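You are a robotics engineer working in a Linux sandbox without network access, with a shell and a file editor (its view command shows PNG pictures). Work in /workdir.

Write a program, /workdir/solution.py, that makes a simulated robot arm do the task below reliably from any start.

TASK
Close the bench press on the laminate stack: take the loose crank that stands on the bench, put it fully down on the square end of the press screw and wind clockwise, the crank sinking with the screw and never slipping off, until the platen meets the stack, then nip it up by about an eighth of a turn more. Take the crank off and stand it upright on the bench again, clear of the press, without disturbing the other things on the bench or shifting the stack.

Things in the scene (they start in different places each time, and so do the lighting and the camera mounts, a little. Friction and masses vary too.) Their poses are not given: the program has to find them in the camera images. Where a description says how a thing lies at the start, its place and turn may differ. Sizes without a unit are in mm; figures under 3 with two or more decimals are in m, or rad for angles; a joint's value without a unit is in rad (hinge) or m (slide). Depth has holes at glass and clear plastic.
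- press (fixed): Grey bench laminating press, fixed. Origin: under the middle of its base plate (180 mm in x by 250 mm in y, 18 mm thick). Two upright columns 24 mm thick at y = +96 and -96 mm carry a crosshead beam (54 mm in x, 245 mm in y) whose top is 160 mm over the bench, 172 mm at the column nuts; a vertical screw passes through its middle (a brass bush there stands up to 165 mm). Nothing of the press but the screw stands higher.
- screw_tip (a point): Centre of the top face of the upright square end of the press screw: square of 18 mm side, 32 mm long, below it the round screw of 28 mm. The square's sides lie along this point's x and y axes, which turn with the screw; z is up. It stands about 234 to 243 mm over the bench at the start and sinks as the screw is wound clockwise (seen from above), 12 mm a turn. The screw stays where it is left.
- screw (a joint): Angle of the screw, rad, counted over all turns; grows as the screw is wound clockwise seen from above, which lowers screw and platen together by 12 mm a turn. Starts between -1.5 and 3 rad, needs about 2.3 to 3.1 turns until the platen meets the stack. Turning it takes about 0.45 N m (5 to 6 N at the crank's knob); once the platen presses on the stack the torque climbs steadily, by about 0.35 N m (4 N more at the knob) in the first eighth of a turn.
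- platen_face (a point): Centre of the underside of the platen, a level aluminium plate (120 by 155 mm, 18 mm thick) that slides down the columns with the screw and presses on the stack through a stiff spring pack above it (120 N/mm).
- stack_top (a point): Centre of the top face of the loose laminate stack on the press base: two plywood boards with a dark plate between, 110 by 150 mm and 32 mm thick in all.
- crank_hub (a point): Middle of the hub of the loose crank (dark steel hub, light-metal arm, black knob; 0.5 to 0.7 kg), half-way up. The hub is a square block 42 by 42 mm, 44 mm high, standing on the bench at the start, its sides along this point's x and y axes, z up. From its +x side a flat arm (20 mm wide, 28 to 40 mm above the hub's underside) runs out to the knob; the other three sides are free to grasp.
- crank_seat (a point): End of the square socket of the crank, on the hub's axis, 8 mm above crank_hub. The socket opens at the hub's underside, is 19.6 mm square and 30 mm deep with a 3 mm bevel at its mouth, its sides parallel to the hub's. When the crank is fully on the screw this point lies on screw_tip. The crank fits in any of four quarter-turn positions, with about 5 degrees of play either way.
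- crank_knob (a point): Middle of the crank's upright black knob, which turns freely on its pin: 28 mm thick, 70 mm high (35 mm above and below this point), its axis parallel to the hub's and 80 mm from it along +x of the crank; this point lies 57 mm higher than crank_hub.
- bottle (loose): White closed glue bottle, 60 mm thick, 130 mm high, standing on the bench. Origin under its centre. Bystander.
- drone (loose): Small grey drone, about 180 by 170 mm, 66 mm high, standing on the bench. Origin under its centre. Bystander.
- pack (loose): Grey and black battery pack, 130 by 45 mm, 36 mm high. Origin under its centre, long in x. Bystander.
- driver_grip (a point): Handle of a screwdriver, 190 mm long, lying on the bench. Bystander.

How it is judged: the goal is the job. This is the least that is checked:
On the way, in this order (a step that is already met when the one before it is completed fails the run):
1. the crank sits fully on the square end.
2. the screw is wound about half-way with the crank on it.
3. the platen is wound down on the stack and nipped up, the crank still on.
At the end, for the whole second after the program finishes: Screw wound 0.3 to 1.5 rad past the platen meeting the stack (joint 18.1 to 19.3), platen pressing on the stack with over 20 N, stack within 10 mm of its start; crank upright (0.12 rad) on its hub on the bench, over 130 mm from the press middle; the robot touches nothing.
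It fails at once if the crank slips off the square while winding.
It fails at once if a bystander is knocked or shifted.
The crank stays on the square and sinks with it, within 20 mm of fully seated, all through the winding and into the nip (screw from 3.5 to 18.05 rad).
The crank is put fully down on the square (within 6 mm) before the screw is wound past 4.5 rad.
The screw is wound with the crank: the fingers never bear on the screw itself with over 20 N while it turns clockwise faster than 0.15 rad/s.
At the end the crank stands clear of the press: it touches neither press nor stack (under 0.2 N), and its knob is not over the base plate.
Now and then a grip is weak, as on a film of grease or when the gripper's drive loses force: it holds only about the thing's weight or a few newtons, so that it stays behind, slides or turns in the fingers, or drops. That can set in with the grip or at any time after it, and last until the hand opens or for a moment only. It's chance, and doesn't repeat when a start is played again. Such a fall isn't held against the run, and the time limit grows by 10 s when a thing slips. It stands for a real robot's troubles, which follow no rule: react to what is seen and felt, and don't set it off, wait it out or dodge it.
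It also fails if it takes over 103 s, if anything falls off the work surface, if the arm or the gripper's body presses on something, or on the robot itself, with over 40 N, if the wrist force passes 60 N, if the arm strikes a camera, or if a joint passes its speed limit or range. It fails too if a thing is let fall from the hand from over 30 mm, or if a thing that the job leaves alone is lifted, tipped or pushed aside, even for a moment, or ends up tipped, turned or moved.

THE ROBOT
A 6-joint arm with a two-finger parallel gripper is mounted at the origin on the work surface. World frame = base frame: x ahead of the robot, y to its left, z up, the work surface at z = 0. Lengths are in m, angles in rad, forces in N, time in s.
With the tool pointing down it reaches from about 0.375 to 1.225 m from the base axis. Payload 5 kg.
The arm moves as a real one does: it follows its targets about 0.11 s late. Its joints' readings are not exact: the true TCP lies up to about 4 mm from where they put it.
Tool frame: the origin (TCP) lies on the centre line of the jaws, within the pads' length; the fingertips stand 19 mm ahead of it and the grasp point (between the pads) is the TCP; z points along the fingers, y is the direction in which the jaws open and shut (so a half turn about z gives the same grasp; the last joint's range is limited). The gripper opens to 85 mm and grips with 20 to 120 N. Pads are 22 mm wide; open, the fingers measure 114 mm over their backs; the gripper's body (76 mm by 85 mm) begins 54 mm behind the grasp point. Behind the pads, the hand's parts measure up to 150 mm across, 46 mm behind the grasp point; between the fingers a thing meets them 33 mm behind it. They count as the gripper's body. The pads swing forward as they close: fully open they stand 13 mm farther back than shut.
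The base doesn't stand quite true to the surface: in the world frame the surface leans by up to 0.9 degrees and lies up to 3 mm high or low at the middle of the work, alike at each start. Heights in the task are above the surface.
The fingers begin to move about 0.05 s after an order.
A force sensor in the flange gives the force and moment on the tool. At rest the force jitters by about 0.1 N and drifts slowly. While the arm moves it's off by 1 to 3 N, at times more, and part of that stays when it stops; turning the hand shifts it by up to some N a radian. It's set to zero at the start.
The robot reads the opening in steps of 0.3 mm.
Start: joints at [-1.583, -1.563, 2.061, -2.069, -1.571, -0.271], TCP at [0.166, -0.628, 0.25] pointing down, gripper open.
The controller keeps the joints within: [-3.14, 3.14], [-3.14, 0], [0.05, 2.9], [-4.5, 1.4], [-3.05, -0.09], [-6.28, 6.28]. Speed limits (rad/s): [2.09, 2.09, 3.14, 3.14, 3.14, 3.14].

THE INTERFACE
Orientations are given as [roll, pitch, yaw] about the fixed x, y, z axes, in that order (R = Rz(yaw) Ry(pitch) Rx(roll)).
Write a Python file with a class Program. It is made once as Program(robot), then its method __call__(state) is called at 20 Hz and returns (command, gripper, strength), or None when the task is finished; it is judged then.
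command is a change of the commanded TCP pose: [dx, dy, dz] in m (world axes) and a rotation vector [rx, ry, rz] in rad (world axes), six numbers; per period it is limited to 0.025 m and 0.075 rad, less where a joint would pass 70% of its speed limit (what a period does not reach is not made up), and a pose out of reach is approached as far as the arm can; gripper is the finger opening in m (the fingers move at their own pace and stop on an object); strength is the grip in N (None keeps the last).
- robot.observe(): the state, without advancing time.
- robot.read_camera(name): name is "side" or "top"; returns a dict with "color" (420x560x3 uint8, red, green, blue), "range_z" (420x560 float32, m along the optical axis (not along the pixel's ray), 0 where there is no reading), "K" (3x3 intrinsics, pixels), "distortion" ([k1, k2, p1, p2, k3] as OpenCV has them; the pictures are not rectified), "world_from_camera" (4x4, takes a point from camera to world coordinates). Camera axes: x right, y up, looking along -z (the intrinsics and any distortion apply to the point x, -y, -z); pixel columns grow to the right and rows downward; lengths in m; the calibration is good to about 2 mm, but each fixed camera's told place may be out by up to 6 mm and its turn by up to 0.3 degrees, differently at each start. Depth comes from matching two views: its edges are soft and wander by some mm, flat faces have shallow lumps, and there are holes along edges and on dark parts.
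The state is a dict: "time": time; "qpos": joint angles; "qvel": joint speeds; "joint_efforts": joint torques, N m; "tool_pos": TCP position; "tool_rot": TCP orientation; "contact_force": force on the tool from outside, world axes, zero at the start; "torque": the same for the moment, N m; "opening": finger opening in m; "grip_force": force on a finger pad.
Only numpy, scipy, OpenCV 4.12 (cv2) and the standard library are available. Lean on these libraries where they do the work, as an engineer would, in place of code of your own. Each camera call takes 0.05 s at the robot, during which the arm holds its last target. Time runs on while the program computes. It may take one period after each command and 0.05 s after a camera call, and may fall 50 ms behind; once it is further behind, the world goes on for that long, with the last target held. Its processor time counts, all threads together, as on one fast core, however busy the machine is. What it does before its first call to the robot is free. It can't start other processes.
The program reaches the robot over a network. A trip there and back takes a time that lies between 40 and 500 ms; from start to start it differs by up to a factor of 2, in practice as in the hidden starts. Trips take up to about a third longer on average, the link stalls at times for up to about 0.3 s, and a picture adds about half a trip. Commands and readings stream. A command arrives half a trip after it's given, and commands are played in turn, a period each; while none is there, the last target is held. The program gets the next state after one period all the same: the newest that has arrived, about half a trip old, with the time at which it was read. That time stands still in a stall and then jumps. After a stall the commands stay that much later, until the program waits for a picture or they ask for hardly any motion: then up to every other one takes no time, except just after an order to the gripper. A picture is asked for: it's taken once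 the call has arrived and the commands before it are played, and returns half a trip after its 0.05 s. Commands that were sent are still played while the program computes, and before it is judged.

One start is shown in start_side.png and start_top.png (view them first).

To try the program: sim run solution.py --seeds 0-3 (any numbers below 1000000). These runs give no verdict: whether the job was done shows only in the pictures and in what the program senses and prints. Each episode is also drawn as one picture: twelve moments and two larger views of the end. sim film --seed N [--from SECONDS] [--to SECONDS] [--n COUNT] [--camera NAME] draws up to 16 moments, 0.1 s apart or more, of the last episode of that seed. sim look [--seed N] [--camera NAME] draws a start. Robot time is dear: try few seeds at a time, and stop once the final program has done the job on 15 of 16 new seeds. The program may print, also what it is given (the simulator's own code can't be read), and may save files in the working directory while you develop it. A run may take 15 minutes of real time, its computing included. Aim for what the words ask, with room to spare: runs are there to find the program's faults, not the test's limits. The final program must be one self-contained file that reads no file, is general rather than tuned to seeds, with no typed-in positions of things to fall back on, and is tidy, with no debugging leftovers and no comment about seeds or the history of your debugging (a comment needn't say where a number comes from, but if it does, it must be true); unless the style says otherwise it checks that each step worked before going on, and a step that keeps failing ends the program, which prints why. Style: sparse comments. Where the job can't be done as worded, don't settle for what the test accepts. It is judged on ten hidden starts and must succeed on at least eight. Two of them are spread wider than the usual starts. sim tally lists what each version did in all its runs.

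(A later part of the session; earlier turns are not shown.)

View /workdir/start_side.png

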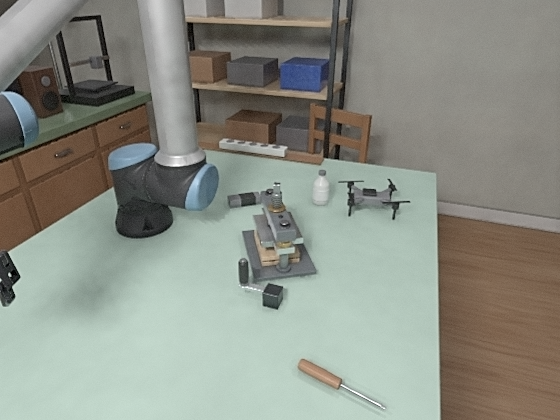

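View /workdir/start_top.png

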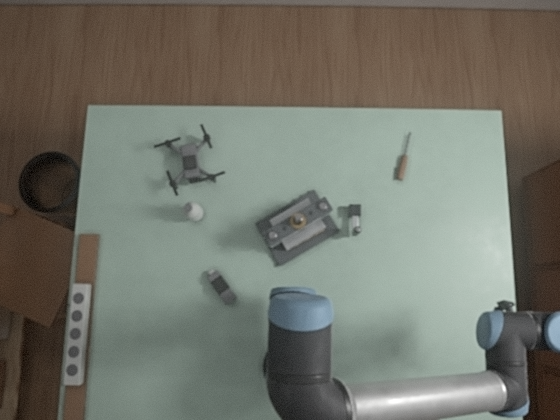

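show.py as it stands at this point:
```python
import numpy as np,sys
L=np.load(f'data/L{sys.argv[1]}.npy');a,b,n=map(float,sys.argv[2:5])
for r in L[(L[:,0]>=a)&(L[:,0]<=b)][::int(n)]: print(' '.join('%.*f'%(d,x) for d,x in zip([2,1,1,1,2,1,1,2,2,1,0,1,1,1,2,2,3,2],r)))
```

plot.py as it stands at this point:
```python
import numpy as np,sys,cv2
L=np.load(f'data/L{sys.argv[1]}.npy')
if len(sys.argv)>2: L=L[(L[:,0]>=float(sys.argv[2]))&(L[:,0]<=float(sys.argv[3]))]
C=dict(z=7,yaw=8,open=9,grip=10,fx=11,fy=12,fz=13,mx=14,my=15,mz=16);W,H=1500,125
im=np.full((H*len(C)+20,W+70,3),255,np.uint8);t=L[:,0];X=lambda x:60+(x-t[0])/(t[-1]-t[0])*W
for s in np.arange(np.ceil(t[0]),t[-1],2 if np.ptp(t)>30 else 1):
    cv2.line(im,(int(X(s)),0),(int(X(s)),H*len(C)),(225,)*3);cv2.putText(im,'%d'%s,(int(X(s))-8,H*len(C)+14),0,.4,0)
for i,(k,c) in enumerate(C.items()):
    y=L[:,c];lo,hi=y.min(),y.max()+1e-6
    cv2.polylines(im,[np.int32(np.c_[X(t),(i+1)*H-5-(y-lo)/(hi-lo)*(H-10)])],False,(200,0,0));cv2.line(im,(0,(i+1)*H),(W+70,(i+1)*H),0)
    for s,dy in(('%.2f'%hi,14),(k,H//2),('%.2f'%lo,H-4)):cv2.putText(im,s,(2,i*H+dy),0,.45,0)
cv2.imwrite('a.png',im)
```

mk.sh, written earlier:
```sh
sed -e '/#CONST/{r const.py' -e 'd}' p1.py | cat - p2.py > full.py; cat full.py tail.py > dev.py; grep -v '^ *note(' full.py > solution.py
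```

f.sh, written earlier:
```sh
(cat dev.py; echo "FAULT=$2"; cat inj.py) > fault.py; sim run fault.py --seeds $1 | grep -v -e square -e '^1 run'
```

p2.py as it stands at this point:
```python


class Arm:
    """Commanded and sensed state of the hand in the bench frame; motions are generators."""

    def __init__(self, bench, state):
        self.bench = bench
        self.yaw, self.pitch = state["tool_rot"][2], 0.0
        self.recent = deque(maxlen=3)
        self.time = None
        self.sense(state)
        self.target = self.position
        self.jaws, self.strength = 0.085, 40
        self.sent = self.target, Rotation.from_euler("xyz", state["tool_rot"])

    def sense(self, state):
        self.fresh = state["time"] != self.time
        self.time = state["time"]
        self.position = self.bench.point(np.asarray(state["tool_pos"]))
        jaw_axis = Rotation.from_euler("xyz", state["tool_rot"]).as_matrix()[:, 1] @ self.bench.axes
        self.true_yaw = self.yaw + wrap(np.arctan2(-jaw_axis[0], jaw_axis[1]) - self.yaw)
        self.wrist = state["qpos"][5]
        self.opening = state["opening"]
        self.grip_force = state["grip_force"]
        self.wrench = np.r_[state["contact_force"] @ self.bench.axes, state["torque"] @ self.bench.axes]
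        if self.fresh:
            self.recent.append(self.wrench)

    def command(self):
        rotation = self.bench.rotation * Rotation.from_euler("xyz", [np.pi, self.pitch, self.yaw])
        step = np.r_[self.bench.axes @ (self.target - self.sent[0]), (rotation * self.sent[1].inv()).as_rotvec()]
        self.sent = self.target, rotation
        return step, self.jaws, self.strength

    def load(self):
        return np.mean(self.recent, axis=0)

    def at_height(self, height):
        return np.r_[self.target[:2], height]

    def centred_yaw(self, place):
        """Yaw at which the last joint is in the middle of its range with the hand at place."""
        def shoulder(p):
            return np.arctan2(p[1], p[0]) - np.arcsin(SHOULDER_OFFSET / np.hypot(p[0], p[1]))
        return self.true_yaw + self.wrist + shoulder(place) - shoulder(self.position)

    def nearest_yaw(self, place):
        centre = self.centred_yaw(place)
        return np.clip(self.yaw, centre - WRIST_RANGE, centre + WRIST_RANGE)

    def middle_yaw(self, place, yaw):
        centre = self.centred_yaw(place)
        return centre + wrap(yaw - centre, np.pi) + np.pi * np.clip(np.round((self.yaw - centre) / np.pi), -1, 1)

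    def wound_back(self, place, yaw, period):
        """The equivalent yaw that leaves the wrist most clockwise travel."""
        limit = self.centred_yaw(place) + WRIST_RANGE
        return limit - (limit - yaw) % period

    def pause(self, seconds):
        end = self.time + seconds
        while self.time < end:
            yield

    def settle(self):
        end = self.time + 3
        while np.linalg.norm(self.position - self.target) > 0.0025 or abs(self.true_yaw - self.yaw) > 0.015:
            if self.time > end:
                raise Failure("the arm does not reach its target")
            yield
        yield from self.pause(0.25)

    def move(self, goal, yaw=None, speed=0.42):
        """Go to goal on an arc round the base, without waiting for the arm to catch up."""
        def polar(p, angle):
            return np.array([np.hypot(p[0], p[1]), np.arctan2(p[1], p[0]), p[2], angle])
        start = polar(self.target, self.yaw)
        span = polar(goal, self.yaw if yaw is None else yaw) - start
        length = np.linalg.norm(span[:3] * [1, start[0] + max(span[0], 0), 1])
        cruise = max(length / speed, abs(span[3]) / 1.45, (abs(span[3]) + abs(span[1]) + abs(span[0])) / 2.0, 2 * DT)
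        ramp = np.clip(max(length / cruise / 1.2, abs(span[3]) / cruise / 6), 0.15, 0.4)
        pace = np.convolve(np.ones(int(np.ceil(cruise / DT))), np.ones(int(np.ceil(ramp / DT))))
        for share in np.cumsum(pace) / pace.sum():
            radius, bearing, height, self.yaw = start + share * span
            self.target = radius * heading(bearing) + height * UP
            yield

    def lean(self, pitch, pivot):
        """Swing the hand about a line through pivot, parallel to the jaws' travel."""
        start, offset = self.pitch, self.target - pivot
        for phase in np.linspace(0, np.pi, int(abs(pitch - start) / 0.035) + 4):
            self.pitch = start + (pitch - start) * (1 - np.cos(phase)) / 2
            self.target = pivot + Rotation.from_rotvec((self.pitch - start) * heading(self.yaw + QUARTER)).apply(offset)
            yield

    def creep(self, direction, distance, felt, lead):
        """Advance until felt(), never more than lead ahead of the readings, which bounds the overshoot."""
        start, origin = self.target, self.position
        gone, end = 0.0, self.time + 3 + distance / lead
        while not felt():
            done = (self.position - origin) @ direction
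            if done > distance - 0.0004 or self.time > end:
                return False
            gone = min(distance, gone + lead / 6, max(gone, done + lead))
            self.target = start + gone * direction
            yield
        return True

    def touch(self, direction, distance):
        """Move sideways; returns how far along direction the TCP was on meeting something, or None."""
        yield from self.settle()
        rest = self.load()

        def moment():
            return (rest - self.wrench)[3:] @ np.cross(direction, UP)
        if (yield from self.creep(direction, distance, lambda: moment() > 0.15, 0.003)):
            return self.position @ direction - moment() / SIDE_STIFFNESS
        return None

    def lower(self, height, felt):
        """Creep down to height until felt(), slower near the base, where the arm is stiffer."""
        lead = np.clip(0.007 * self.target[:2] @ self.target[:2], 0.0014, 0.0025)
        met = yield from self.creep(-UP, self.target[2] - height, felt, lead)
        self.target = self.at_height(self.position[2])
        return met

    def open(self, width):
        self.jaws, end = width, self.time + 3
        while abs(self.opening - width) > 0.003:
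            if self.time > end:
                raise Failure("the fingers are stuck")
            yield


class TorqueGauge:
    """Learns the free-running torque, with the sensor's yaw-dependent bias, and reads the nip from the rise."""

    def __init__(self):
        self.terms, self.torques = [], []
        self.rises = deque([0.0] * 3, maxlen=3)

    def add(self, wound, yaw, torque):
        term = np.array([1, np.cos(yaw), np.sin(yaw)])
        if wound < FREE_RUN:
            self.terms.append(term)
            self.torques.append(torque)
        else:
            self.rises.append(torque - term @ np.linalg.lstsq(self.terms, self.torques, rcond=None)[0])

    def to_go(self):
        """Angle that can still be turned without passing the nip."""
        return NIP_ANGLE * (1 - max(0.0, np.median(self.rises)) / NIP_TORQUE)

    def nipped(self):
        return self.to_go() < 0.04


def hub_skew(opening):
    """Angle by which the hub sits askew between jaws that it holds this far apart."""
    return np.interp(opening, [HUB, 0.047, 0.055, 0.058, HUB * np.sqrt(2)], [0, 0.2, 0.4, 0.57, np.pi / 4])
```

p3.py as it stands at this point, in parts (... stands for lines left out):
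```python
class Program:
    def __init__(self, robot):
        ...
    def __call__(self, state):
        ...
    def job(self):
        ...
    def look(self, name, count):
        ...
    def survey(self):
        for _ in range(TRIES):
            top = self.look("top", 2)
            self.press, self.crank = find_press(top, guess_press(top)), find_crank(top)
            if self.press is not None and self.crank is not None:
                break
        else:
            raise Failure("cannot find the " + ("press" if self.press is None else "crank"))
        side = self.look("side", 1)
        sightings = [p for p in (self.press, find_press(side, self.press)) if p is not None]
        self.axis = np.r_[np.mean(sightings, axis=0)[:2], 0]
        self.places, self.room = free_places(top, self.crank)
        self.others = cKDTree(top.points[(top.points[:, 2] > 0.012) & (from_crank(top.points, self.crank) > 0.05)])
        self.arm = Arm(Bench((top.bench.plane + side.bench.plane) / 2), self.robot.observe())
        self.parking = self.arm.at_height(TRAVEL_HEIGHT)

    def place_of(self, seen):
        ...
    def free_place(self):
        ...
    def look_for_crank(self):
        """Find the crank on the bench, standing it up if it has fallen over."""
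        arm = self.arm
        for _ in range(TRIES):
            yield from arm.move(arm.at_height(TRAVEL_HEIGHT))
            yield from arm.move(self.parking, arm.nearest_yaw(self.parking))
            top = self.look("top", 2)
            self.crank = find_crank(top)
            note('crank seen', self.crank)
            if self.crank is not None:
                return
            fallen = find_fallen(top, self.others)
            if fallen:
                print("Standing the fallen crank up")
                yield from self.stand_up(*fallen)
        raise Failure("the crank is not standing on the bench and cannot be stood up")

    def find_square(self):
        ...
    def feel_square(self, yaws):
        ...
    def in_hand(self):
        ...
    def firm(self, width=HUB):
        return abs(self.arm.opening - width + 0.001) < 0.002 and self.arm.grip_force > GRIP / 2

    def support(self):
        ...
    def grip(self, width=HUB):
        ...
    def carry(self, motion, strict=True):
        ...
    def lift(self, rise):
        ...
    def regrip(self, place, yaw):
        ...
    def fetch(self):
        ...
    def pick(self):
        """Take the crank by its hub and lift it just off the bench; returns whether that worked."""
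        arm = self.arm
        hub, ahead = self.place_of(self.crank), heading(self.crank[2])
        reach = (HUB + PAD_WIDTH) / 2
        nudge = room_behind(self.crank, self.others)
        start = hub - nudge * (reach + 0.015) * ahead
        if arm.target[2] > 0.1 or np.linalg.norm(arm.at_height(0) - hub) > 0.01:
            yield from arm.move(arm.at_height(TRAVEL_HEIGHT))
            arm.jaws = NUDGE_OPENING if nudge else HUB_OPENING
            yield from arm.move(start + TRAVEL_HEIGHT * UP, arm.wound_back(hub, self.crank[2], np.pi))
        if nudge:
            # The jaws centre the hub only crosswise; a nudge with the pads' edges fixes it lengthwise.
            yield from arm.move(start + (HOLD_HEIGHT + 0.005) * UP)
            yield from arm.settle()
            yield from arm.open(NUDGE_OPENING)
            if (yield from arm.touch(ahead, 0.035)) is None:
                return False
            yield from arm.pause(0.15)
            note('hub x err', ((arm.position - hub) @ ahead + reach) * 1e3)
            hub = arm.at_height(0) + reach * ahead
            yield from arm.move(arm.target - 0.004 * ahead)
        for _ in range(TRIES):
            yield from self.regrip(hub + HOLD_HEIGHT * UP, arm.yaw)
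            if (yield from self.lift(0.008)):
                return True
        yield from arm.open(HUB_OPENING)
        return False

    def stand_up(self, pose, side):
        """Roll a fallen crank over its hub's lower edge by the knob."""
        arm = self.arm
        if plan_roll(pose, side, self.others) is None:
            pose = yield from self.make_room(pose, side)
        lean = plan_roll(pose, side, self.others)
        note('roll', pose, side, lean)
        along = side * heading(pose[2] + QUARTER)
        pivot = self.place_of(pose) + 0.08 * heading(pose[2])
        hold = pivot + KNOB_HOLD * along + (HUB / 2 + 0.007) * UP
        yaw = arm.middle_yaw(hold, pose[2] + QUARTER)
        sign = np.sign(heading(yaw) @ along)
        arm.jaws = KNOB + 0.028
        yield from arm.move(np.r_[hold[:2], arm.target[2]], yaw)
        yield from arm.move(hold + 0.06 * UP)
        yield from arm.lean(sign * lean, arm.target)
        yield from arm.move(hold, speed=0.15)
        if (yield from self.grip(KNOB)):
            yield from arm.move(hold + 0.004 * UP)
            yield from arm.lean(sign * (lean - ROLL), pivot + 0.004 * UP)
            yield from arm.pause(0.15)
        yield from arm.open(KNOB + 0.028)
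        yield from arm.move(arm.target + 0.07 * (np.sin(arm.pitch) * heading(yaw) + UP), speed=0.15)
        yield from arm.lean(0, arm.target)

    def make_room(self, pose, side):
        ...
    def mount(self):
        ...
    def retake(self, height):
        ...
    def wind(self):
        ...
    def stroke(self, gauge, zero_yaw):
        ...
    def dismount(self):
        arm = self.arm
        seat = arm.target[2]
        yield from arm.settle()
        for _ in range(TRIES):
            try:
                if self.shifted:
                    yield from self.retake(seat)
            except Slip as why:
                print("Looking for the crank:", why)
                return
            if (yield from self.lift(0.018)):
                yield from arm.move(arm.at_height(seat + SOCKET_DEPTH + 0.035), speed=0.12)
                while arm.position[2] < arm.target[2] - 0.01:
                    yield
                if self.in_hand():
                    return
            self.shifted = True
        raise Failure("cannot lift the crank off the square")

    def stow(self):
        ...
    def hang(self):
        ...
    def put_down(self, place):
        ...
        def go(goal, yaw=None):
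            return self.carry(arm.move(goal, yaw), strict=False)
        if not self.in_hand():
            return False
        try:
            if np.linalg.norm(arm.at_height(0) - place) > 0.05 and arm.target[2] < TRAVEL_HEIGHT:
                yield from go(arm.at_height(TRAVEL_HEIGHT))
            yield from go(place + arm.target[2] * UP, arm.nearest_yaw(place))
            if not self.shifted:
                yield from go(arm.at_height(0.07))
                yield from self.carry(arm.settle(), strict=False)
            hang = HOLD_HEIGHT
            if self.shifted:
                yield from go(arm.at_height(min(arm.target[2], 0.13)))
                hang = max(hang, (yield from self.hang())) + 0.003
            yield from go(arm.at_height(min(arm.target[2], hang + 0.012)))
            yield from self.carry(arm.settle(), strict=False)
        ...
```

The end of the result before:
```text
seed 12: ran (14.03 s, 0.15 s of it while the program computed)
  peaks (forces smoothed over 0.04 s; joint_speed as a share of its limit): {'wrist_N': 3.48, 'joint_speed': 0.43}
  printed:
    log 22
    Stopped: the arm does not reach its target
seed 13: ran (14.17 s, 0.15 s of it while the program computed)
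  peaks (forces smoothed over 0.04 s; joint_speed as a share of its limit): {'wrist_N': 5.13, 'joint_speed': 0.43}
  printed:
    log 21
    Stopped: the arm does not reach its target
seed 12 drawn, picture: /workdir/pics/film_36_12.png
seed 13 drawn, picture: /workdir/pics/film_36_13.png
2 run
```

```bash
cd /workdir; sed -i 's/np.arctan2(-jaw_axis\[0\], jaw_axis\[1\])/np.arctan2(jaw_axis[0], -jaw_axis[1])/' p2.py; sh mk.sh; cat dev.py drop.py > fault.py; sim run fault.py --seeds 12-13
```

```text
seed 12: ran (49.01 s, 0.11 s of it while the program computed)
  peaks (forces smoothed over 0.04 s; joint_speed as a share of its limit): {'wrist_N': 11.99, 'joint_speed': 0.42}
  printed:
    log 24
    9.8 hub x err -1.985
    12.1 grip 40.8 110.509
    12.8 weight 6.946
    20.3 grip 25.84 107.66
    24.5 toppled
    29.7 crank seen None
    Standing the fallen crank up
    29.7 roll [0.493 0.506 5.674] 1 0.524
    38.2 grip 25.296 107.929
    47.1 crank seen [0.483 0.485 5.745]
seed 13: ran (97.48 s, 0.23 s of it while the program computed)
  peaks (forces smoothed over 0.04 s; joint_speed as a share of its limit): {'wrist_N': 17.04, 'joint_speed': 0.49}
  printed:
    log 23
    8.9 grip 40.528 107.837
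    9.7 weight 6.247
    17.2 grip 25.296 107.779
    21.5 toppled
    27.2 crank seen None
    Standing the fallen crank up
    34.5 grip 42.432 110.728
    38.6 roll [0.314 0.538 1.906] -1 0.524
    43.8 grip 24.48 108.005
    51.2 crank seen None
    Standing the fallen crank up
    51.2 roll [0.314 0.535 1.916] -1 0.524
    60.7 grip 24.48 108.07
    68.1 crank seen None
    Standing the fallen crank up
    68.1 roll [0.313 0.534 1.921] -1 0.524
    77.8 grip 24.48 108.021
    85.2 crank seen None
    Standing the fallen crank up
    85.2 roll [0.312 0.534 1.9  ] -1 0.524
    93.9 grip 24.48 108.065
    Stopped: the crank is not standing on the bench and cannot be stood up
seed 12 drawn, picture: /workdir/pics/film_38_12.png
seed 13 drawn, picture: /workdir/pics/film_38_13.png
2 run
```

```bash
cd /workdir; sim film --seed 13 --from 43.5 --to 48.5 --n 9 --camera side; python3 show.py 23 43.4 47.5 4; echo; python3 show.py 24 38 42 4
```

View /workdir/pics/film_38_13.png

```text
picture: /workdir/pics/part_1_13.png
43.41 368.5 641.2 28.0 0.33 368.6 641.3 28.07 0.33 24.5 108 8.3 -2.8 0.9 0.43 -0.99 0.215 0.36
43.61 368.5 641.2 28.0 0.33 368.6 641.3 28.06 0.33 24.5 108 8.2 -3.5 1.1 0.43 -1.00 0.214 0.36
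43.82 368.5 641.2 28.0 0.33 368.6 641.3 28.06 0.33 24.5 108 8.0 -3.1 0.9 0.42 -0.99 0.223 0.36
44.02 368.5 641.2 28.0 0.33 368.6 641.3 28.07 0.33 26.1 55 6.8 -5.2 0.5 0.07 -0.69 0.300 0.36
44.21 369.5 641.6 30.1 0.33 368.5 641.2 27.98 0.33 53.9 0 7.3 -3.7 -0.0 0.39 -0.85 0.150 0.36
44.41 380.4 645.6 53.5 0.33 368.5 641.2 28.11 0.33 56.0 0 7.1 -3.8 -0.5 0.39 -0.85 0.152 0.36
44.61 392.4 649.7 78.9 0.33 374.7 643.5 41.54 0.33 56.0 0 7.0 -4.9 -0.1 0.40 -0.87 0.151 0.36
44.81 401.5 652.7 98.0 0.33 386.6 647.8 66.63 0.33 56.0 0 5.7 -3.9 0.0 0.39 -0.86 0.141 0.35
45.00 401.5 652.7 98.0 0.33 397.9 651.6 90.18 0.33 56.0 0 7.5 -3.2 -0.4 0.39 -0.86 0.159 0.35
45.22 401.5 652.7 98.0 0.33 401.6 652.8 97.76 0.33 56.0 0 7.3 -3.5 -0.8 0.41 -0.91 0.154 0.35
45.41 401.5 652.7 98.0 0.33 401.8 652.8 97.64 0.34 56.0 0 6.7 -2.4 -0.5 0.34 -0.74 0.155 0.37
45.61 401.5 652.7 98.0 0.33 401.7 652.9 97.59 0.34 56.0 0 5.0 -4.3 0.5 0.19 -0.40 0.172 0.42
45.81 401.5 652.7 106.3 0.33 401.4 652.8 97.71 0.34 56.0 0 4.7 -5.9 0.7 0.04 -0.05 0.176 0.45
46.01 401.5 652.7 155.8 0.33 401.1 652.5 99.31 0.34 56.0 0 3.5 -5.8 -1.7 -0.02 0.04 0.169 0.46
46.21 401.5 652.7 232.9 0.33 401.3 652.5 128.12 0.33 56.0 0 4.1 -5.1 -1.3 0.00 0.00 0.163 0.46
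46.41 401.5 652.7 293.5 0.33 401.8 653.0 195.83 0.33 56.0 0 3.7 -3.3 -0.1 0.01 0.01 0.171 0.46
46.61 404.0 651.0 310.0 0.33 402.0 653.2 268.28 0.33 56.0 0 4.5 -3.4 -1.4 0.01 0.01 0.173 0.46
46.81 437.1 626.0 310.0 0.33 402.1 652.9 305.98 0.33 56.0 0 3.9 -4.2 1.0 0.06 0.09 0.168 0.46
47.01 496.8 573.1 310.0 0.33 418.5 640.4 310.04 0.34 56.0 0 1.6 -4.1 -0.2 0.15 0.22 0.162 0.43
47.20 552.0 512.3 310.0 0.33 465.8 601.9 310.01 0.34 56.0 0 1.9 -4.4 0.5 0.09 0.04 0.157 0.35
47.42 600.0 446.4 310.0 0.33 528.7 539.7 309.99 0.33 56.0 0 3.5 -3.2 1.0 0.03 -0.02 0.159 0.24

38.00 605.0 532.5 28.0 4.10 605.1 532.5 28.08 4.10 25.3 108 0.3 1.6 1.6 0.71 -0.62 0.064 -3.48
38.21 605.0 532.5 30.0 4.10 605.1 532.5 28.08 4.10 25.3 108 0.0 1.5 1.4 0.71 -0.64 0.082 -3.48
38.34 605.0 532.4 32.2 4.10 605.1 532.5 28.14 4.10 25.3 108 0.8 1.7 1.3 0.76 -0.67 0.068 -3.48
38.61 604.2 531.2 36.4 4.10 604.9 532.5 31.31 4.10 25.3 108 -0.9 2.0 -1.8 1.22 -0.60 -0.150 -3.48
38.81 601.9 528.0 45.7 4.10 604.5 532.0 33.61 4.10 25.3 108 -0.4 2.0 -2.8 1.22 -0.59 -0.167 -3.48
39.01 597.6 521.8 58.3 4.10 603.0 529.8 40.57 4.10 25.3 108 0.1 1.7 -2.4 1.06 -0.53 -0.117 -3.51
39.20 591.0 512.3 71.8 4.10 600.1 525.4 51.26 4.10 25.3 108 0.9 2.3 -1.3 0.85 -0.46 -0.083 -3.54
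39.41 582.3 499.9 83.7 4.10 594.7 517.4 65.12 4.10 25.3 108 0.8 2.9 -1.3 0.49 -0.34 -0.032 -3.58
39.58 572.8 486.2 92.1 4.10 588.2 507.9 76.45 4.10 25.3 108 1.6 2.5 -1.4 0.16 -0.15 -0.048 -3.62
39.80 563.7 473.2 96.6 4.10 578.6 493.7 87.77 4.10 25.3 108 2.6 2.5 3.4 -0.08 0.00 -0.100 -3.66
40.01 556.6 463.0 98.1 4.10 568.8 479.6 94.54 4.10 25.3 109 1.9 3.6 2.8 -0.17 0.09 -0.123 -3.68
40.20 552.4 457.0 98.2 4.10 561.0 468.3 97.58 4.10 25.3 109 1.9 3.1 7.5 0.11 -0.12 -0.281 -3.69
40.41 551.4 455.6 98.2 4.10 555.0 459.7 98.77 4.10 25.3 109 3.6 3.0 8.4 0.59 -0.53 -0.519 -3.68
40.61 551.4 455.6 98.2 4.10 552.6 456.1 99.06 4.10 25.3 109 3.6 2.3 12.0 0.78 -0.79 -0.687 -3.68
40.81 551.4 455.6 98.2 4.10 551.9 455.7 98.69 4.10 32.4 0 -0.0 2.5 -0.1 -1.31 0.90 0.046 -3.68
41.01 549.1 452.1 104.0 4.10 551.4 455.6 98.18 4.10 56.0 0 0.3 2.8 0.4 -1.27 0.86 0.029 -3.68
41.21 539.8 438.5 127.3 4.10 550.9 454.9 99.24 4.10 56.0 0 0.8 3.0 -1.2 -1.28 0.89 0.048 -3.68
41.40 530.3 425.0 150.7 4.10 544.6 445.4 115.33 4.10 56.0 0 0.3 3.8 0.3 -1.26 0.88 0.043 -3.69
41.60 523.1 415.0 168.2 4.10 535.3 432.0 138.57 4.10 56.0 0 -0.5 2.2 1.5 -1.24 0.87 0.026 -3.71
41.80 523.1 415.0 168.2 4.10 526.2 419.1 161.08 4.10 56.0 0 -0.0 2.3 0.6 -1.21 0.84 0.007 -3.73
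42.00 523.1 415.0 168.2 4.10 523.1 415.1 167.93 4.10 56.0 0 -0.1 2.0 -0.0 -1.27 0.90 0.039 -3.74
```

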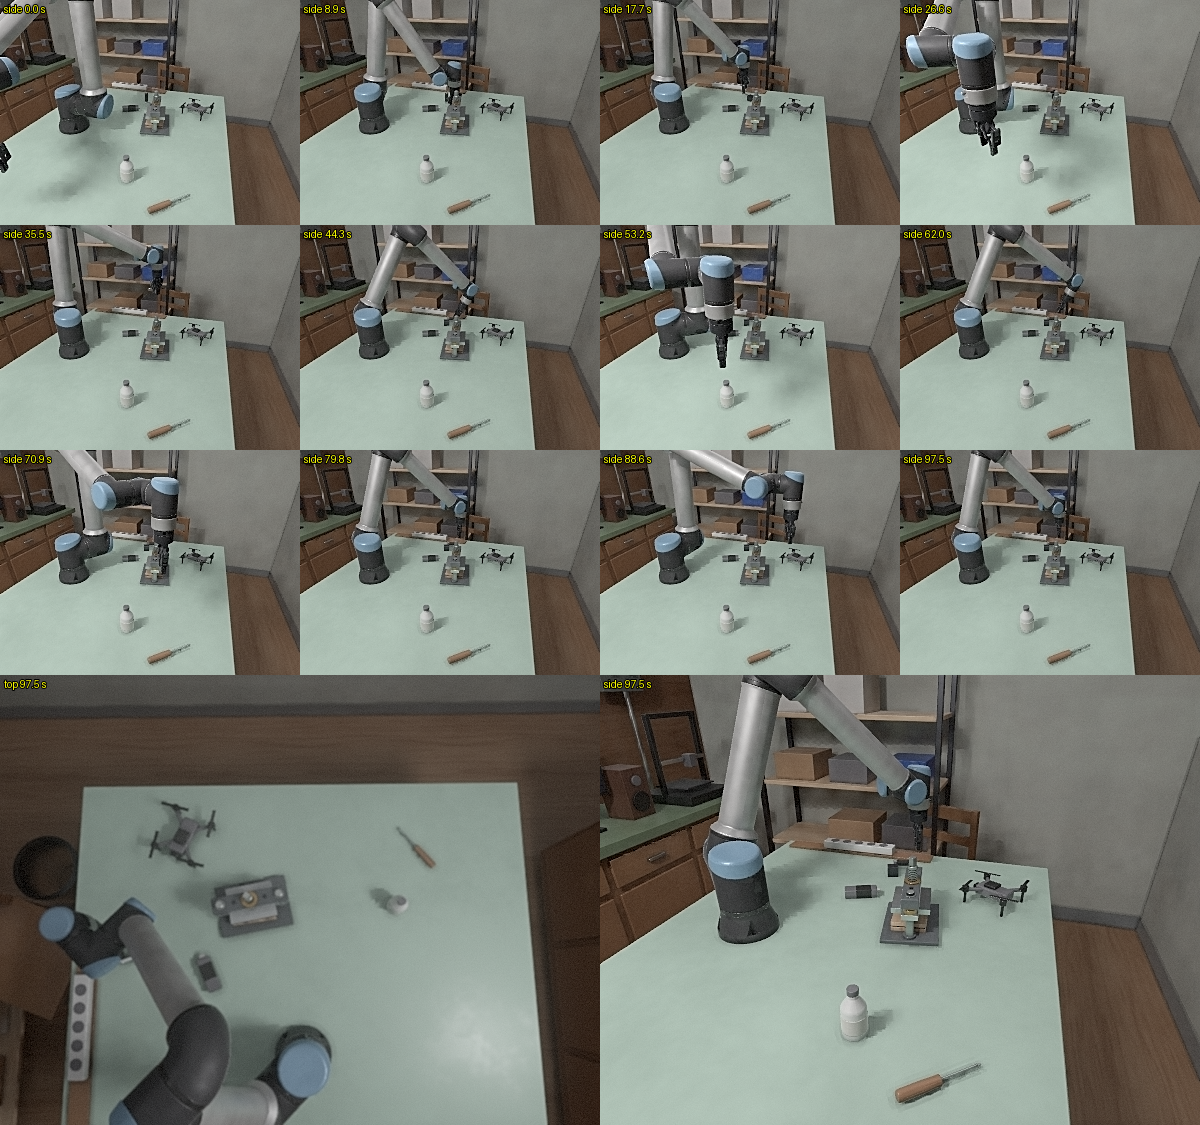

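```bash
cd /workdir; sed -i 's/return abs(self.arm.opening - width + 0.001) < 0.002 and/return -0.005 < self.arm.opening - width < 0.001 and/; s/hold + 0.004 \* UP/hold + 0.008 * UP/; s/pivot + 0.004 \* UP/pivot + 0.008 * UP/' p3.py; sh mk.sh
sh f.sh 13 "('mount',12,5,.0425)"; sh f.sh 14 "('mount',20,8,.04185)"; sh f.sh 15 "('put_down',18,5,.0425)"
```

```text
seed 13: stopped at 103.01 s: out of time (103.01 s, 0.23 s of it while the program computed)
  peaks (forces smoothed over 0.04 s; joint_speed as a share of its limit): {'wrist_N': 17.7, 'joint_speed': 0.46}
  printed:
    log 25
    21.2 grip 40.528 108.455
    22.1 weight 5.845
    22.7 INJECT ('mount', 12, 5, 0.0425)
    Fetching the crank afresh: the crank moved in the fingers
    Looking for the crank: the crank left the fingers
    27.1 crank seen None
    Standing the fallen crank up
    27.1 roll [0.449 0.408 2.427] -1 0.698
    35.6 grip 24.48 108.016
    44.5 crank seen [0.455 0.428 2.788]
    52.5 hub x err 2.479
    54.9 grip 41.616 29.37
    56.5 grip 41.344 39.67
    58.2 grip 40.528 110.033
    58.9 weight 5.781
    61.7 insert 0
    68.7 inserted True 242.457 112.612
    87.4 grip 40.256 109.741
    Gripping again: the grip gave way while winding
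    90.1 wind slip 0.939 0.534 0.534 40.256
    91.6 grip 41.344 105.859
    96.1 nipped 19.726 screw 18.779 206.279
    97.6 weight 5.877
seed 13 drawn, picture: /workdir/pics/film_39_13.png
seed 14: ran (88.94 s, 0.19 s of it while the program computed)
  peaks (forces smoothed over 0.04 s; joint_speed as a share of its limit): {'wrist_N': 43.29, 'joint_speed': 0.46}
  printed:
    log 26
    20.5 hub x err -0.153
    22.9 grip 41.616 29.214
    24.4 grip 40.528 110.479
    25.1 weight 7.334
    26.1 INJECT ('mount', 20, 8, 0.04185)
    Fetching the crank afresh: the crank moved in the fingers
    27.7 hang 82 [] [32.655 34.027 36.398 40.246 41.119 44.028]
    32.4 down True 30.466 True
    33.2 pressed 30.302
    37.6 hub x err 3.472
    39.9 grip 40.528 110.386
    40.6 weight 6.978
    43.8 insert 0
    48.9 inserted True 242.808 113.282
    66.9 grip 40.528 110.383
    73.9 nipped 19.935 screw 18.587 205.421
    75.4 weight 7.302
    82.0 down True 31.274 False
    87.0 crank seen [0.437 0.444 0.658]
    Done: the press is nipped up and the crank is back on the bench
seed 14 drawn, picture: /workdir/pics/film_40_14.png
seed 15: ran (93.26 s, 0.17 s of it while the program computed)
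  peaks (forces smoothed over 0.04 s; joint_speed as a share of its limit): {'wrist_N': 16.13, 'joint_speed': 0.51}
  printed:
    log 27
    23.2 hub x err 2.326
    25.7 grip 40.8 109.227
    26.5 weight 5.658
    29.3 insert 0
    39.5 inserted True 236.907 112.441
    58.2 grip 41.616 35.826
    59.9 grip 40.8 110.136
    64.0 nipped 16.527 screw 18.608 205.842
    65.6 weight 6.628
    67.2 INJECT ('put_down', 18, 5, 0.0425)
    Looking for the crank: the crank left the fingers
    69.5 crank seen None
    Standing the fallen crank up
    75.4 grip 42.704 111.756
    80.2 roll [ 0.498 -0.543  3.751] -1 0.524
    84.6 grip 25.024 107.008
    91.3 crank seen [ 0.492 -0.544  3.839]
    Done: the press is nipped up and the crank is back on the bench
seed 15 drawn, picture: /workdir/pics/film_41_15.png
```

```bash
cd /workdir; python3 show.py 26 21.5 24.7 1; echo; python3 show.py 25 89.0 89.8 1; echo; python3 plot.py 26 24 52
```

View /workdir/a.png

```text
21.53 412.6 393.7 30.3 3.70 385.0 376.8 34.75 3.70 68.0 0 -1.6 0.1 0.5 -0.08 0.15 0.009 -3.24
21.58 414.6 394.9 30.0 3.70 387.5 378.3 34.30 3.70 68.0 0 -1.6 0.4 -1.1 -0.09 0.18 0.003 -3.24
21.63 414.6 394.9 30.0 3.70 391.7 381.0 33.61 3.70 68.0 0 -1.5 1.1 -0.1 -0.05 0.12 0.012 -3.24
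21.68 414.6 394.9 30.0 3.70 397.1 384.3 32.84 3.70 68.0 0 -0.5 0.3 -0.3 -0.02 0.06 0.001 -3.24
21.73 414.6 394.9 30.0 3.70 402.8 387.7 31.96 3.70 68.0 0 0.5 2.7 -0.4 0.03 -0.03 0.008 -3.24
21.78 414.6 394.9 30.0 3.70 407.9 390.8 31.21 3.70 68.0 0 1.0 2.1 1.0 0.07 -0.11 0.002 -3.24
21.83 414.6 394.9 30.0 3.70 411.6 393.0 30.71 3.69 68.0 0 0.8 2.2 -1.0 0.11 -0.14 -0.002 -3.24
21.88 414.6 394.9 30.0 3.70 413.5 394.1 30.34 3.69 68.0 0 -0.1 1.0 -0.3 0.05 -0.07 0.005 -3.24
21.93 414.6 394.9 30.0 3.70 414.2 394.6 30.12 3.70 68.0 0 -0.0 0.9 -0.1 0.04 -0.01 0.001 -3.24
21.98 414.6 394.9 30.0 3.70 414.5 394.8 30.02 3.70 68.0 0 -0.4 0.7 -0.2 0.02 0.01 0.003 -3.24
22.03 414.6 394.9 30.0 3.70 414.6 394.9 29.98 3.70 68.0 0 -0.6 0.7 0.0 0.02 0.02 0.003 -3.24
22.08 414.6 394.9 30.0 3.70 414.6 394.9 29.98 3.70 68.0 0 -1.0 0.8 -0.5 0.00 0.03 -0.000 -3.24
22.13 414.6 394.9 30.0 3.70 414.6 394.9 29.99 3.70 68.0 0 -0.7 0.6 -0.1 0.01 0.01 0.005 -3.24
22.18 414.6 394.9 30.0 3.70 414.6 394.9 29.99 3.70 68.0 0 -0.8 0.9 -0.3 0.01 0.02 0.003 -3.24
22.23 414.6 394.9 30.0 3.70 414.6 394.9 29.99 3.70 68.0 0 -0.6 0.8 -0.1 0.01 0.02 -0.003 -3.24
22.28 414.6 394.9 30.0 3.70 414.6 394.9 29.99 3.70 67.5 0 -0.8 0.8 -0.1 0.01 0.02 0.006 -3.24
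22.33 414.6 394.9 30.0 3.70 414.6 394.9 29.99 3.70 60.9 0 -0.5 0.6 -0.0 0.01 0.01 -0.004 -3.24
22.38 414.6 394.9 30.0 3.70 414.6 394.9 30.00 3.70 53.6 0 -0.5 0.8 0.0 0.00 0.02 0.003 -3.24
22.43 414.6 394.9 30.0 3.70 414.6 394.9 30.00 3.70 47.9 4 -8.0 10.2 6.9 2.26 1.80 0.059 -3.24
22.48 414.6 394.9 30.0 3.70 414.6 395.0 30.04 3.70 45.2 0 -0.9 1.4 -0.2 0.01 0.03 0.002 -3.24
22.53 414.6 394.9 30.0 3.70 414.7 395.0 30.04 3.70 42.7 2 -1.5 1.6 2.4 0.50 0.39 0.006 -3.24
22.58 414.6 394.9 30.0 3.70 414.7 395.0 30.06 3.70 41.9 19 -7.4 -0.9 21.3 -0.21 1.90 0.064 -3.24
22.63 414.6 394.9 30.0 3.70 414.7 395.1 30.17 3.70 41.3 52 -6.4 -2.5 20.8 -0.53 1.80 0.032 -3.24
22.68 414.6 394.9 30.0 3.70 414.8 395.1 30.26 3.70 41.1 88 -8.2 -3.3 27.7 -0.89 2.42 0.035 -3.24
22.73 414.6 394.9 30.0 3.70 414.9 395.2 30.40 3.70 40.8 110 -3.3 -0.1 11.3 -0.09 0.90 0.029 -3.24
22.78 414.6 394.9 30.0 3.70 414.9 395.2 30.40 3.70 40.5 110 0.1 2.1 3.6 0.56 -0.08 0.005 -3.24
22.83 414.6 394.9 30.0 3.70 415.0 395.2 30.38 3.70 40.5 110 -2.2 0.6 8.9 0.15 0.62 0.039 -3.24
22.88 414.6 394.9 30.0 3.70 414.8 395.1 30.23 3.70 41.6 29 0.3 1.6 0.7 0.37 -0.21 -0.017 -3.24
22.93 414.6 394.9 30.0 3.70 414.8 395.1 30.18 3.70 41.9 19 0.1 1.8 1.3 0.39 -0.08 -0.012 -3.24
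22.98 414.6 394.9 30.0 3.70 414.8 395.0 30.15 3.70 41.9 18 -0.0 2.0 1.4 0.37 -0.05 -0.003 -3.24
23.03 414.6 394.9 30.0 3.70 414.8 395.0 30.15 3.70 41.9 18 0.1 1.6 1.5 0.35 -0.04 -0.009 -3.24
23.08 414.6 394.9 30.0 3.70 414.7 395.0 30.06 3.70 47.6 0 -0.5 1.2 0.1 -0.01 0.03 0.006 -3.24
23.13 414.6 394.9 30.0 3.70 414.6 394.9 30.01 3.70 54.9 0 -1.0 1.2 -0.2 0.00 0.03 0.010 -3.24
23.18 414.6 394.9 30.0 3.70 414.6 394.9 30.00 3.70 62.3 0 -0.4 0.8 -0.1 -0.00 0.03 0.008 -3.24
23.23 414.6 394.9 30.0 3.70 414.6 394.9 29.99 3.70 67.7 0 -0.7 0.8 -0.0 -0.00 0.03 0.003 -3.24
23.28 414.6 394.9 30.0 3.70 414.6 394.9 30.00 3.70 68.0 0 -0.4 0.9 -0.1 0.00 0.02 0.007 -3.24
23.33 414.6 394.9 30.0 3.70 414.6 394.9 30.00 3.70 68.0 0 -0.6 1.1 0.3 -0.00 0.02 0.009 -3.24
23.38 414.6 394.9 30.0 3.70 414.6 394.9 29.99 3.70 68.0 0 -0.3 0.7 -0.2 0.00 0.02 0.011 -3.24
23.43 414.6 394.9 30.0 3.70 414.6 394.9 30.00 3.70 68.0 0 -0.6 0.9 0.1 0.01 0.02 0.009 -3.24
23.48 414.6 394.9 30.0 3.70 414.6 394.9 29.99 3.70 68.0 0 -0.8 0.8 0.2 0.00 0.01 0.004 -3.24
23.53 414.6 394.9 30.0 3.70 414.6 394.9 29.99 3.70 68.0 0 -0.3 0.9 -0.3 0.00 0.02 0.005 -3.24
23.58 414.6 394.9 30.0 3.70 414.6 394.9 29.99 3.70 68.0 0 -0.2 0.8 0.2 0.01 0.02 0.008 -3.24
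23.63 414.6 394.9 30.0 3.70 414.6 394.9 29.99 3.70 68.0 0 -0.5 1.1 0.3 0.01 0.02 0.006 -3.24
23.68 414.6 394.9 30.0 3.70 414.6 394.9 30.00 3.70 68.0 0 -0.4 0.6 -0.3 0.00 0.01 0.006 -3.24
23.73 414.6 394.9 30.0 3.70 414.6 394.9 29.99 3.70 68.0 0 -0.3 0.9 -0.1 0.00 0.02 0.011 -3.24
23.77 414.6 394.9 30.0 3.70 414.6 394.9 29.99 3.70 68.0 0 -0.5 0.8 0.1 0.00 0.03 0.004 -3.24
23.82 414.6 394.9 30.0 3.70 414.6 394.9 30.00 3.70 68.0 0 -0.6 0.8 0.2 0.00 0.03 0.005 -3.24
23.88 414.6 394.9 30.0 3.70 414.6 394.9 30.00 3.70 62.3 0 -0.7 0.8 0.4 -0.00 0.02 0.008 -3.24
23.93 414.6 394.9 30.0 3.70 414.6 394.9 30.00 3.70 54.9 0 -0.4 1.0 0.3 0.00 0.02 0.008 -3.24
23.98 414.6 394.9 30.0 3.70 414.6 394.9 29.99 3.70 48.7 0 -0.3 0.9 0.0 0.01 0.02 0.005 -3.24
24.02 414.6 394.9 30.0 3.70 414.6 394.9 29.99 3.70 45.4 0 -0.8 0.8 0.4 0.00 0.02 0.011 -3.24
24.08 414.6 394.9 30.0 3.70 414.6 394.9 29.99 3.70 43.0 0 -0.5 1.0 0.4 0.00 0.02 0.003 -3.24
24.13 414.6 394.9 30.0 3.70 414.7 394.9 30.01 3.70 42.2 2 -1.0 -0.4 1.5 -0.32 0.21 0.007 -3.24
24.18 414.6 394.9 30.0 3.70 414.7 394.9 30.11 3.70 41.6 31 -1.6 -0.8 3.0 -0.33 0.31 0.028 -3.24
24.23 414.6 394.9 30.0 3.70 414.8 395.0 30.20 3.70 41.3 62 -1.8 -1.0 6.0 -0.41 0.54 0.027 -3.24
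24.28 414.6 394.9 30.0 3.70 415.0 395.1 30.35 3.70 40.5 110 -2.5 -1.1 8.3 -0.43 0.69 0.030 -3.24
24.33 414.6 394.9 30.0 3.70 414.9 395.1 30.35 3.70 40.5 110 -2.5 -0.5 9.3 -0.34 0.75 0.029 -3.24
24.38 414.6 394.9 30.0 3.70 414.9 395.1 30.34 3.70 40.5 110 -2.8 -0.6 9.6 -0.34 0.73 0.027 -3.24
24.43 414.6 394.9 30.7 3.70 414.9 395.1 30.35 3.70 40.5 110 -2.6 -0.7 9.4 -0.34 0.74 0.031 -3.24
24.48 414.6 394.9 32.0 3.70 414.9 395.1 30.34 3.70 40.5 110 -2.6 -0.7 9.7 -0.33 0.74 0.025 -3.24
24.53 414.6 394.9 34.0 3.70 414.9 395.1 30.34 3.70 40.5 110 -2.6 -0.9 9.1 -0.34 0.74 0.031 -3.24
24.58 414.6 394.9 36.0 3.70 414.9 395.1 30.36 3.70 40.5 110 -0.9 0.1 5.6 -0.07 0.33 0.015 -3.24
24.63 414.6 394.9 37.3 3.70 414.8 395.0 30.47 3.70 40.5 111 0.1 1.1 -5.5 0.10 -0.08 0.001 -3.24
24.68 414.6 394.9 38.0 3.70 414.3 394.8 30.82 3.70 40.5 112 -1.2 0.5 -8.0 -0.06 0.15 0.005 -3.24

89.04 499.4 169.4 216.1 1.11 499.4 169.5 216.98 1.52 40.3 110 4.6 -1.0 7.3 0.47 1.51 0.681 -1.52
89.09 499.4 169.4 216.0 1.04 499.4 169.5 216.86 1.45 40.3 110 5.2 0.3 7.7 0.49 1.44 0.691 -1.45
89.14 499.4 169.4 215.8 0.97 499.4 169.5 216.72 1.37 40.3 110 4.4 -0.5 5.8 0.50 1.38 0.674 -1.37
89.19 499.4 169.4 215.7 0.90 499.4 169.5 216.59 1.30 40.3 110 5.0 -1.1 5.7 0.55 1.29 0.684 -1.30
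89.23 499.4 169.4 215.6 0.82 499.4 169.6 216.47 1.24 40.3 110 3.6 -1.1 6.2 0.58 1.20 0.684 -1.24
89.28 499.4 169.4 215.4 0.75 499.4 169.5 216.36 1.18 40.3 110 2.5 -1.6 5.8 0.61 1.16 0.680 -1.18
89.34 499.4 169.4 215.3 0.68 499.4 169.5 216.18 1.08 40.3 110 4.3 -1.6 4.1 0.62 1.04 0.670 -1.08
89.39 499.4 169.4 215.2 0.61 499.4 169.6 216.04 1.01 40.3 110 4.9 -2.0 4.4 0.64 0.98 0.659 -1.01
89.44 499.4 169.4 215.0 0.53 499.5 169.5 215.91 0.94 40.3 111 5.8 -3.3 3.4 0.48 0.51 0.667 -0.94
89.49 499.4 169.4 215.0 0.53 499.4 169.5 215.67 0.87 41.1 55 5.7 -4.6 1.1 0.29 0.09 0.662 -0.87
89.54 499.4 169.4 215.0 0.53 499.4 169.5 215.45 0.79 41.3 37 7.1 -3.8 -0.3 0.27 -0.14 0.663 -0.79
89.59 499.4 169.4 215.0 0.53 499.4 169.5 215.30 0.72 41.6 35 6.7 -4.1 -1.0 0.23 -0.14 0.663 -0.72
89.64 499.4 169.4 215.0 0.53 499.4 169.5 215.16 0.65 41.6 35 6.2 -3.6 -0.4 0.19 -0.15 0.649 -0.65
89.69 499.4 169.4 215.0 0.53 499.4 169.5 215.06 0.59 41.6 34 4.9 -4.2 -0.4 0.17 -0.17 0.627 -0.59
89.73 499.4 169.4 215.0 0.53 499.4 169.5 215.00 0.56 41.6 34 5.3 -3.7 -0.6 0.18 -0.16 0.617 -0.56
89.79 499.4 169.4 215.0 0.53 499.4 169.5 214.97 0.55 41.6 34 5.8 -4.3 -0.2 0.18 -0.17 0.621 -0.54
```

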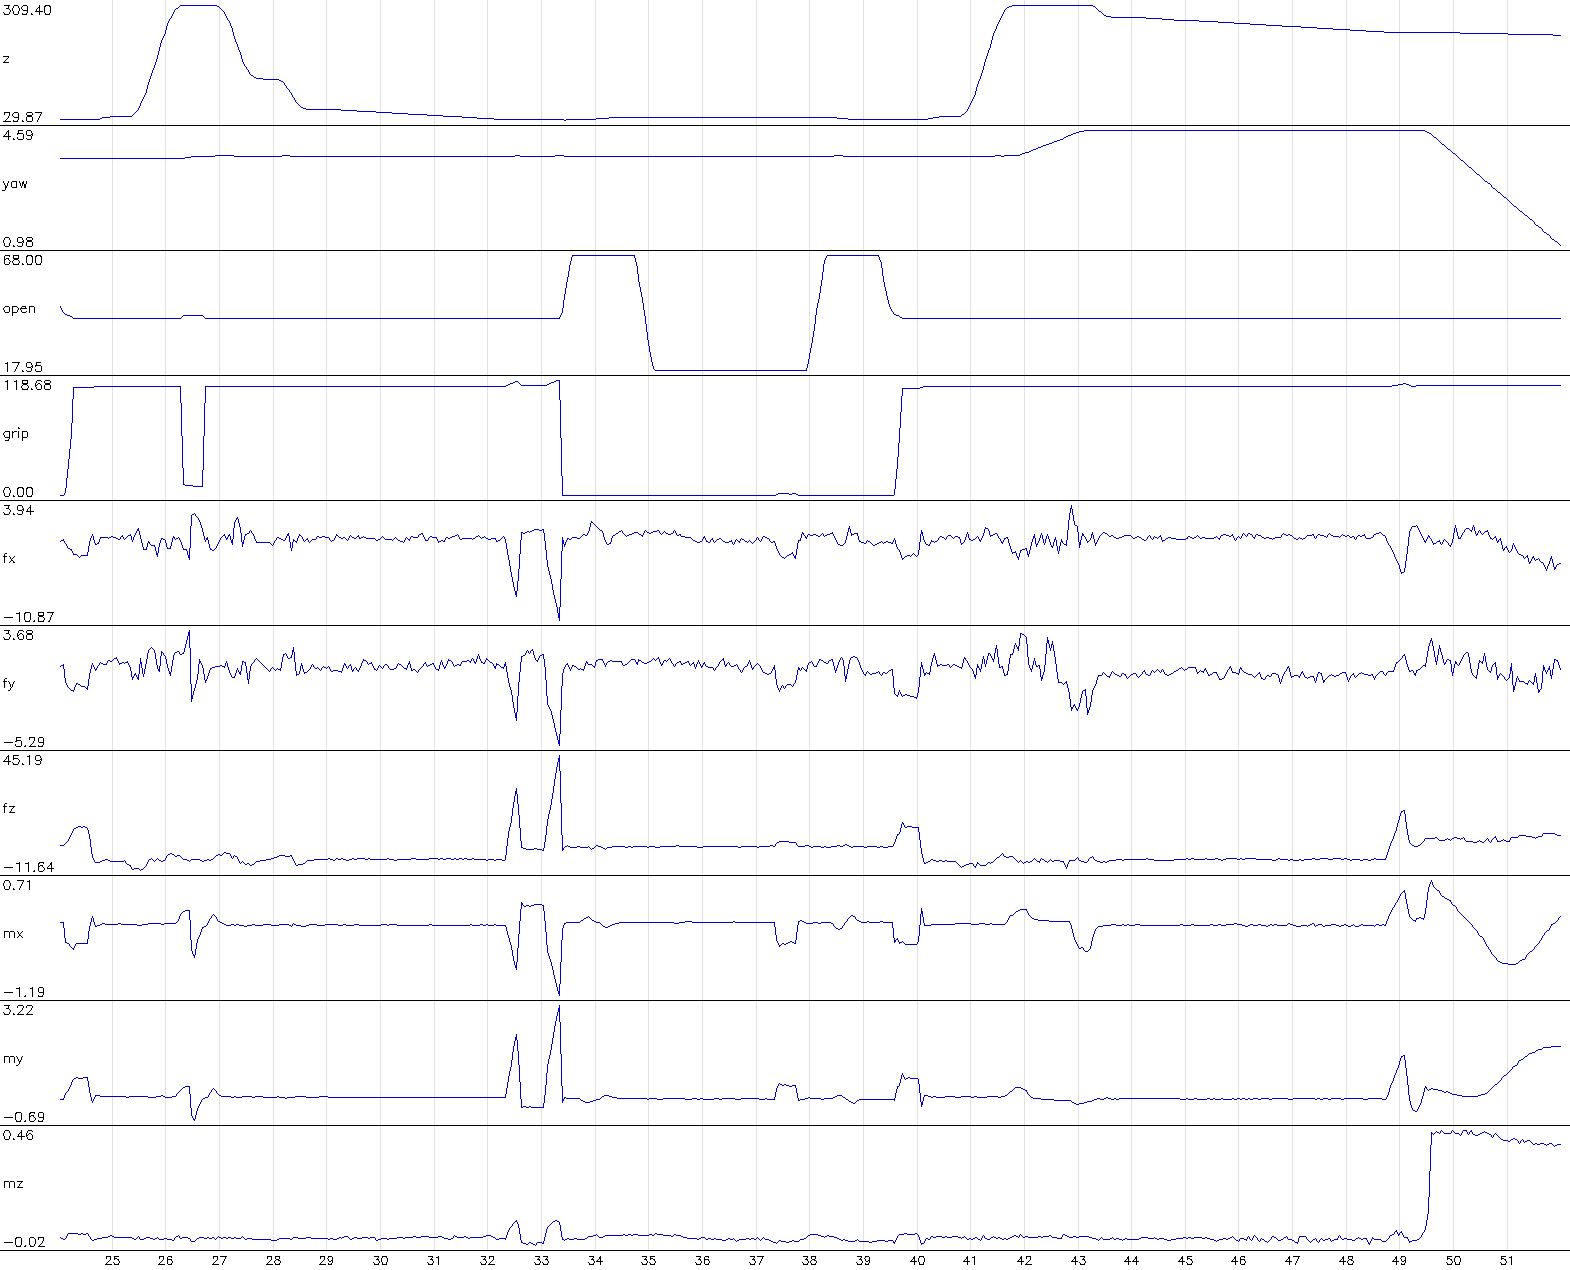

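```bash
cd /workdir; cat > sub.py <<'E'
def sub(f,*pairs):
    s=open(f).read()
    for a,b in pairs:
        assert s.count(a)==1,(f,a,s.count(a)); s=s.replace(a,b)
    open(f,'w').write(s)
E
python3 - <<'E'
from sub import sub
sub('const.py',('TRIES = 4','TRIES = 5'))
sub('p2.py',('moment() > 0.15, 0.003)','moment() > 0.15, 0.0035)'))
sub('p3.py',('''        if self.shifted:
            # A light grip lets the bench turn a tilted crank level again.
            arm.strength = 20
            yield from arm.pause(0.5)
            yield from arm.lower(HOLD_HEIGHT - 0.005, lambda: arm.wrench[2] - hanging > 20)
''','''        if self.shifted and arm.position[2] > HOLD_HEIGHT + 0.004:
            # A light grip lets the bench turn a tilted crank level again.
            arm.jaws = HUB - 0.0002
            yield from arm.pause(0.5)
            yield from arm.lower(HOLD_HEIGHT, lambda: arm.wrench[2] - hanging > 14)
'''),
('''        for _ in range(TRIES):
            yield from arm.move(arm.at_height(TRAVEL_HEIGHT))
            yield from arm.move(self.parking, arm.nearest_yaw(self.parking))
''','''        for _ in range(TRIES):
            bearing = max(np.arctan2(arm.target[1], arm.target[0]) - 1.1, self.home_bearing)
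            aside = 0.55 * heading(bearing) + TRAVEL_HEIGHT * UP
            yield from arm.move(arm.at_height(TRAVEL_HEIGHT))
            yield from arm.move(aside, arm.nearest_yaw(aside))
'''),
('self.parking = self.arm.at_height(TRAVEL_HEIGHT)','self.home_bearing = np.arctan2(self.arm.target[1], self.arm.target[0])'))
E
sh mk.sh; sh f.sh 16 "('mount',20,6,.04196)"
sed 's/hub = arm.at_height(0) + reach \* ahead/hub = arm.at_height(0) + (reach+.0055) * ahead/' dev.py > fault.py; sim run fault.py --seeds 17
```

```text
seed 16: stopped at 36.33 s: the arm or the gripper's body pressed on something with over 40 N (gripper body on drone_c8) (36.33 s, 0.13 s of it while the program computed)
  peaks (forces smoothed over 0.04 s; joint_speed as a share of its limit): {'wrist_N': 40.93, 'joint_speed': 0.44}
  printed:
    log 28
    20.8 grip 40.8 110.697
    Gripping again: the crank moved in the fingers
    22.5 grip 40.8 110.971
    23.2 weight 5.744
    24.2 INJECT ('mount', 20, 6, 0.04196)
    Fetching the crank afresh: the crank moved in the fingers
    25.9 hang 293 [98.367] [ 96.745  98.367 101.598 103.823 107.583 109.288]
    28.9 down True 97.407 True
    35.4 pressed 50.471
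seed 16 drawn, picture: /workdir/pics/film_42_16.png
seed 17: stopped at 103.01 s: out of time (103.01 s, 0.14 s of it while the program computed)
  peaks (forces smoothed over 0.04 s; joint_speed as a share of its limit): {'wrist_N': 23.09, 'joint_speed': 0.59}
  printed:
    log 29
    15.0 square 0.765 [-0.007 -0.04  -0.067] axis [ 0.595 -0.014] top err [-6.832  5.76 ]
    20.1 hub x err 1.749
    22.4 grip 40.8 109.85
    23.2 weight 5.823
    26.2 insert 0
    28.2 inserted True 265.796 112.386
    29.5 insert 0.004
    30.3 inserted True 265.627 112.465
    31.5 insert -0.004
    32.2 inserted True 265.823 112.418
    33.4 insert 0.008
    34.1 inserted True 265.906 112.322
    35.4 insert -0.008
    36.2 inserted True 265.809 112.461
    Fetching the crank afresh: the socket does not find the square
    43.0 down True 30.265 False
    46.2 hub x err -3.609
    48.8 grip 40.8 111.463
    49.5 weight 6.085
    53.2 insert 0
    55.2 inserted True 266.083 112.79
    56.4 insert 0.004
    57.5 inserted True 265.952 112.549
    58.7 insert -0.004
    59.4 inserted True 266.179 112.488
    60.8 insert 0.008
    61.5 inserted True 265.973 112.556
    62.8 insert -0.008
    63.5 inserted True 266.204 112.447
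    Fetching the crank afresh: the socket does not find the square
    70.2 down True 30.407 False
    73.5 hub x err -2.661
    75.9 grip 40.8 111.458
    76.6 weight 5.808
    80.3 insert 0
    82.2 inserted True 266.192 112.234
    83.4 insert 0.004
    84.2 inserted True 265.989 112.408
    85.6 insert -0.004
    86.4 inserted True 266.112 112.884
    87.7 insert 0.008
    88.4 inserted True 266.044 112.243
    89.7 insert -0.008
    90.4 inserted True 266.18 112.61
    Fetching the crank afresh: the socket does not find the square
    97.4 down True 30.37 False
    100.8 hub x err -3.209
seed 17 drawn, picture: /workdir/pics/film_43_17.png
1 run
```

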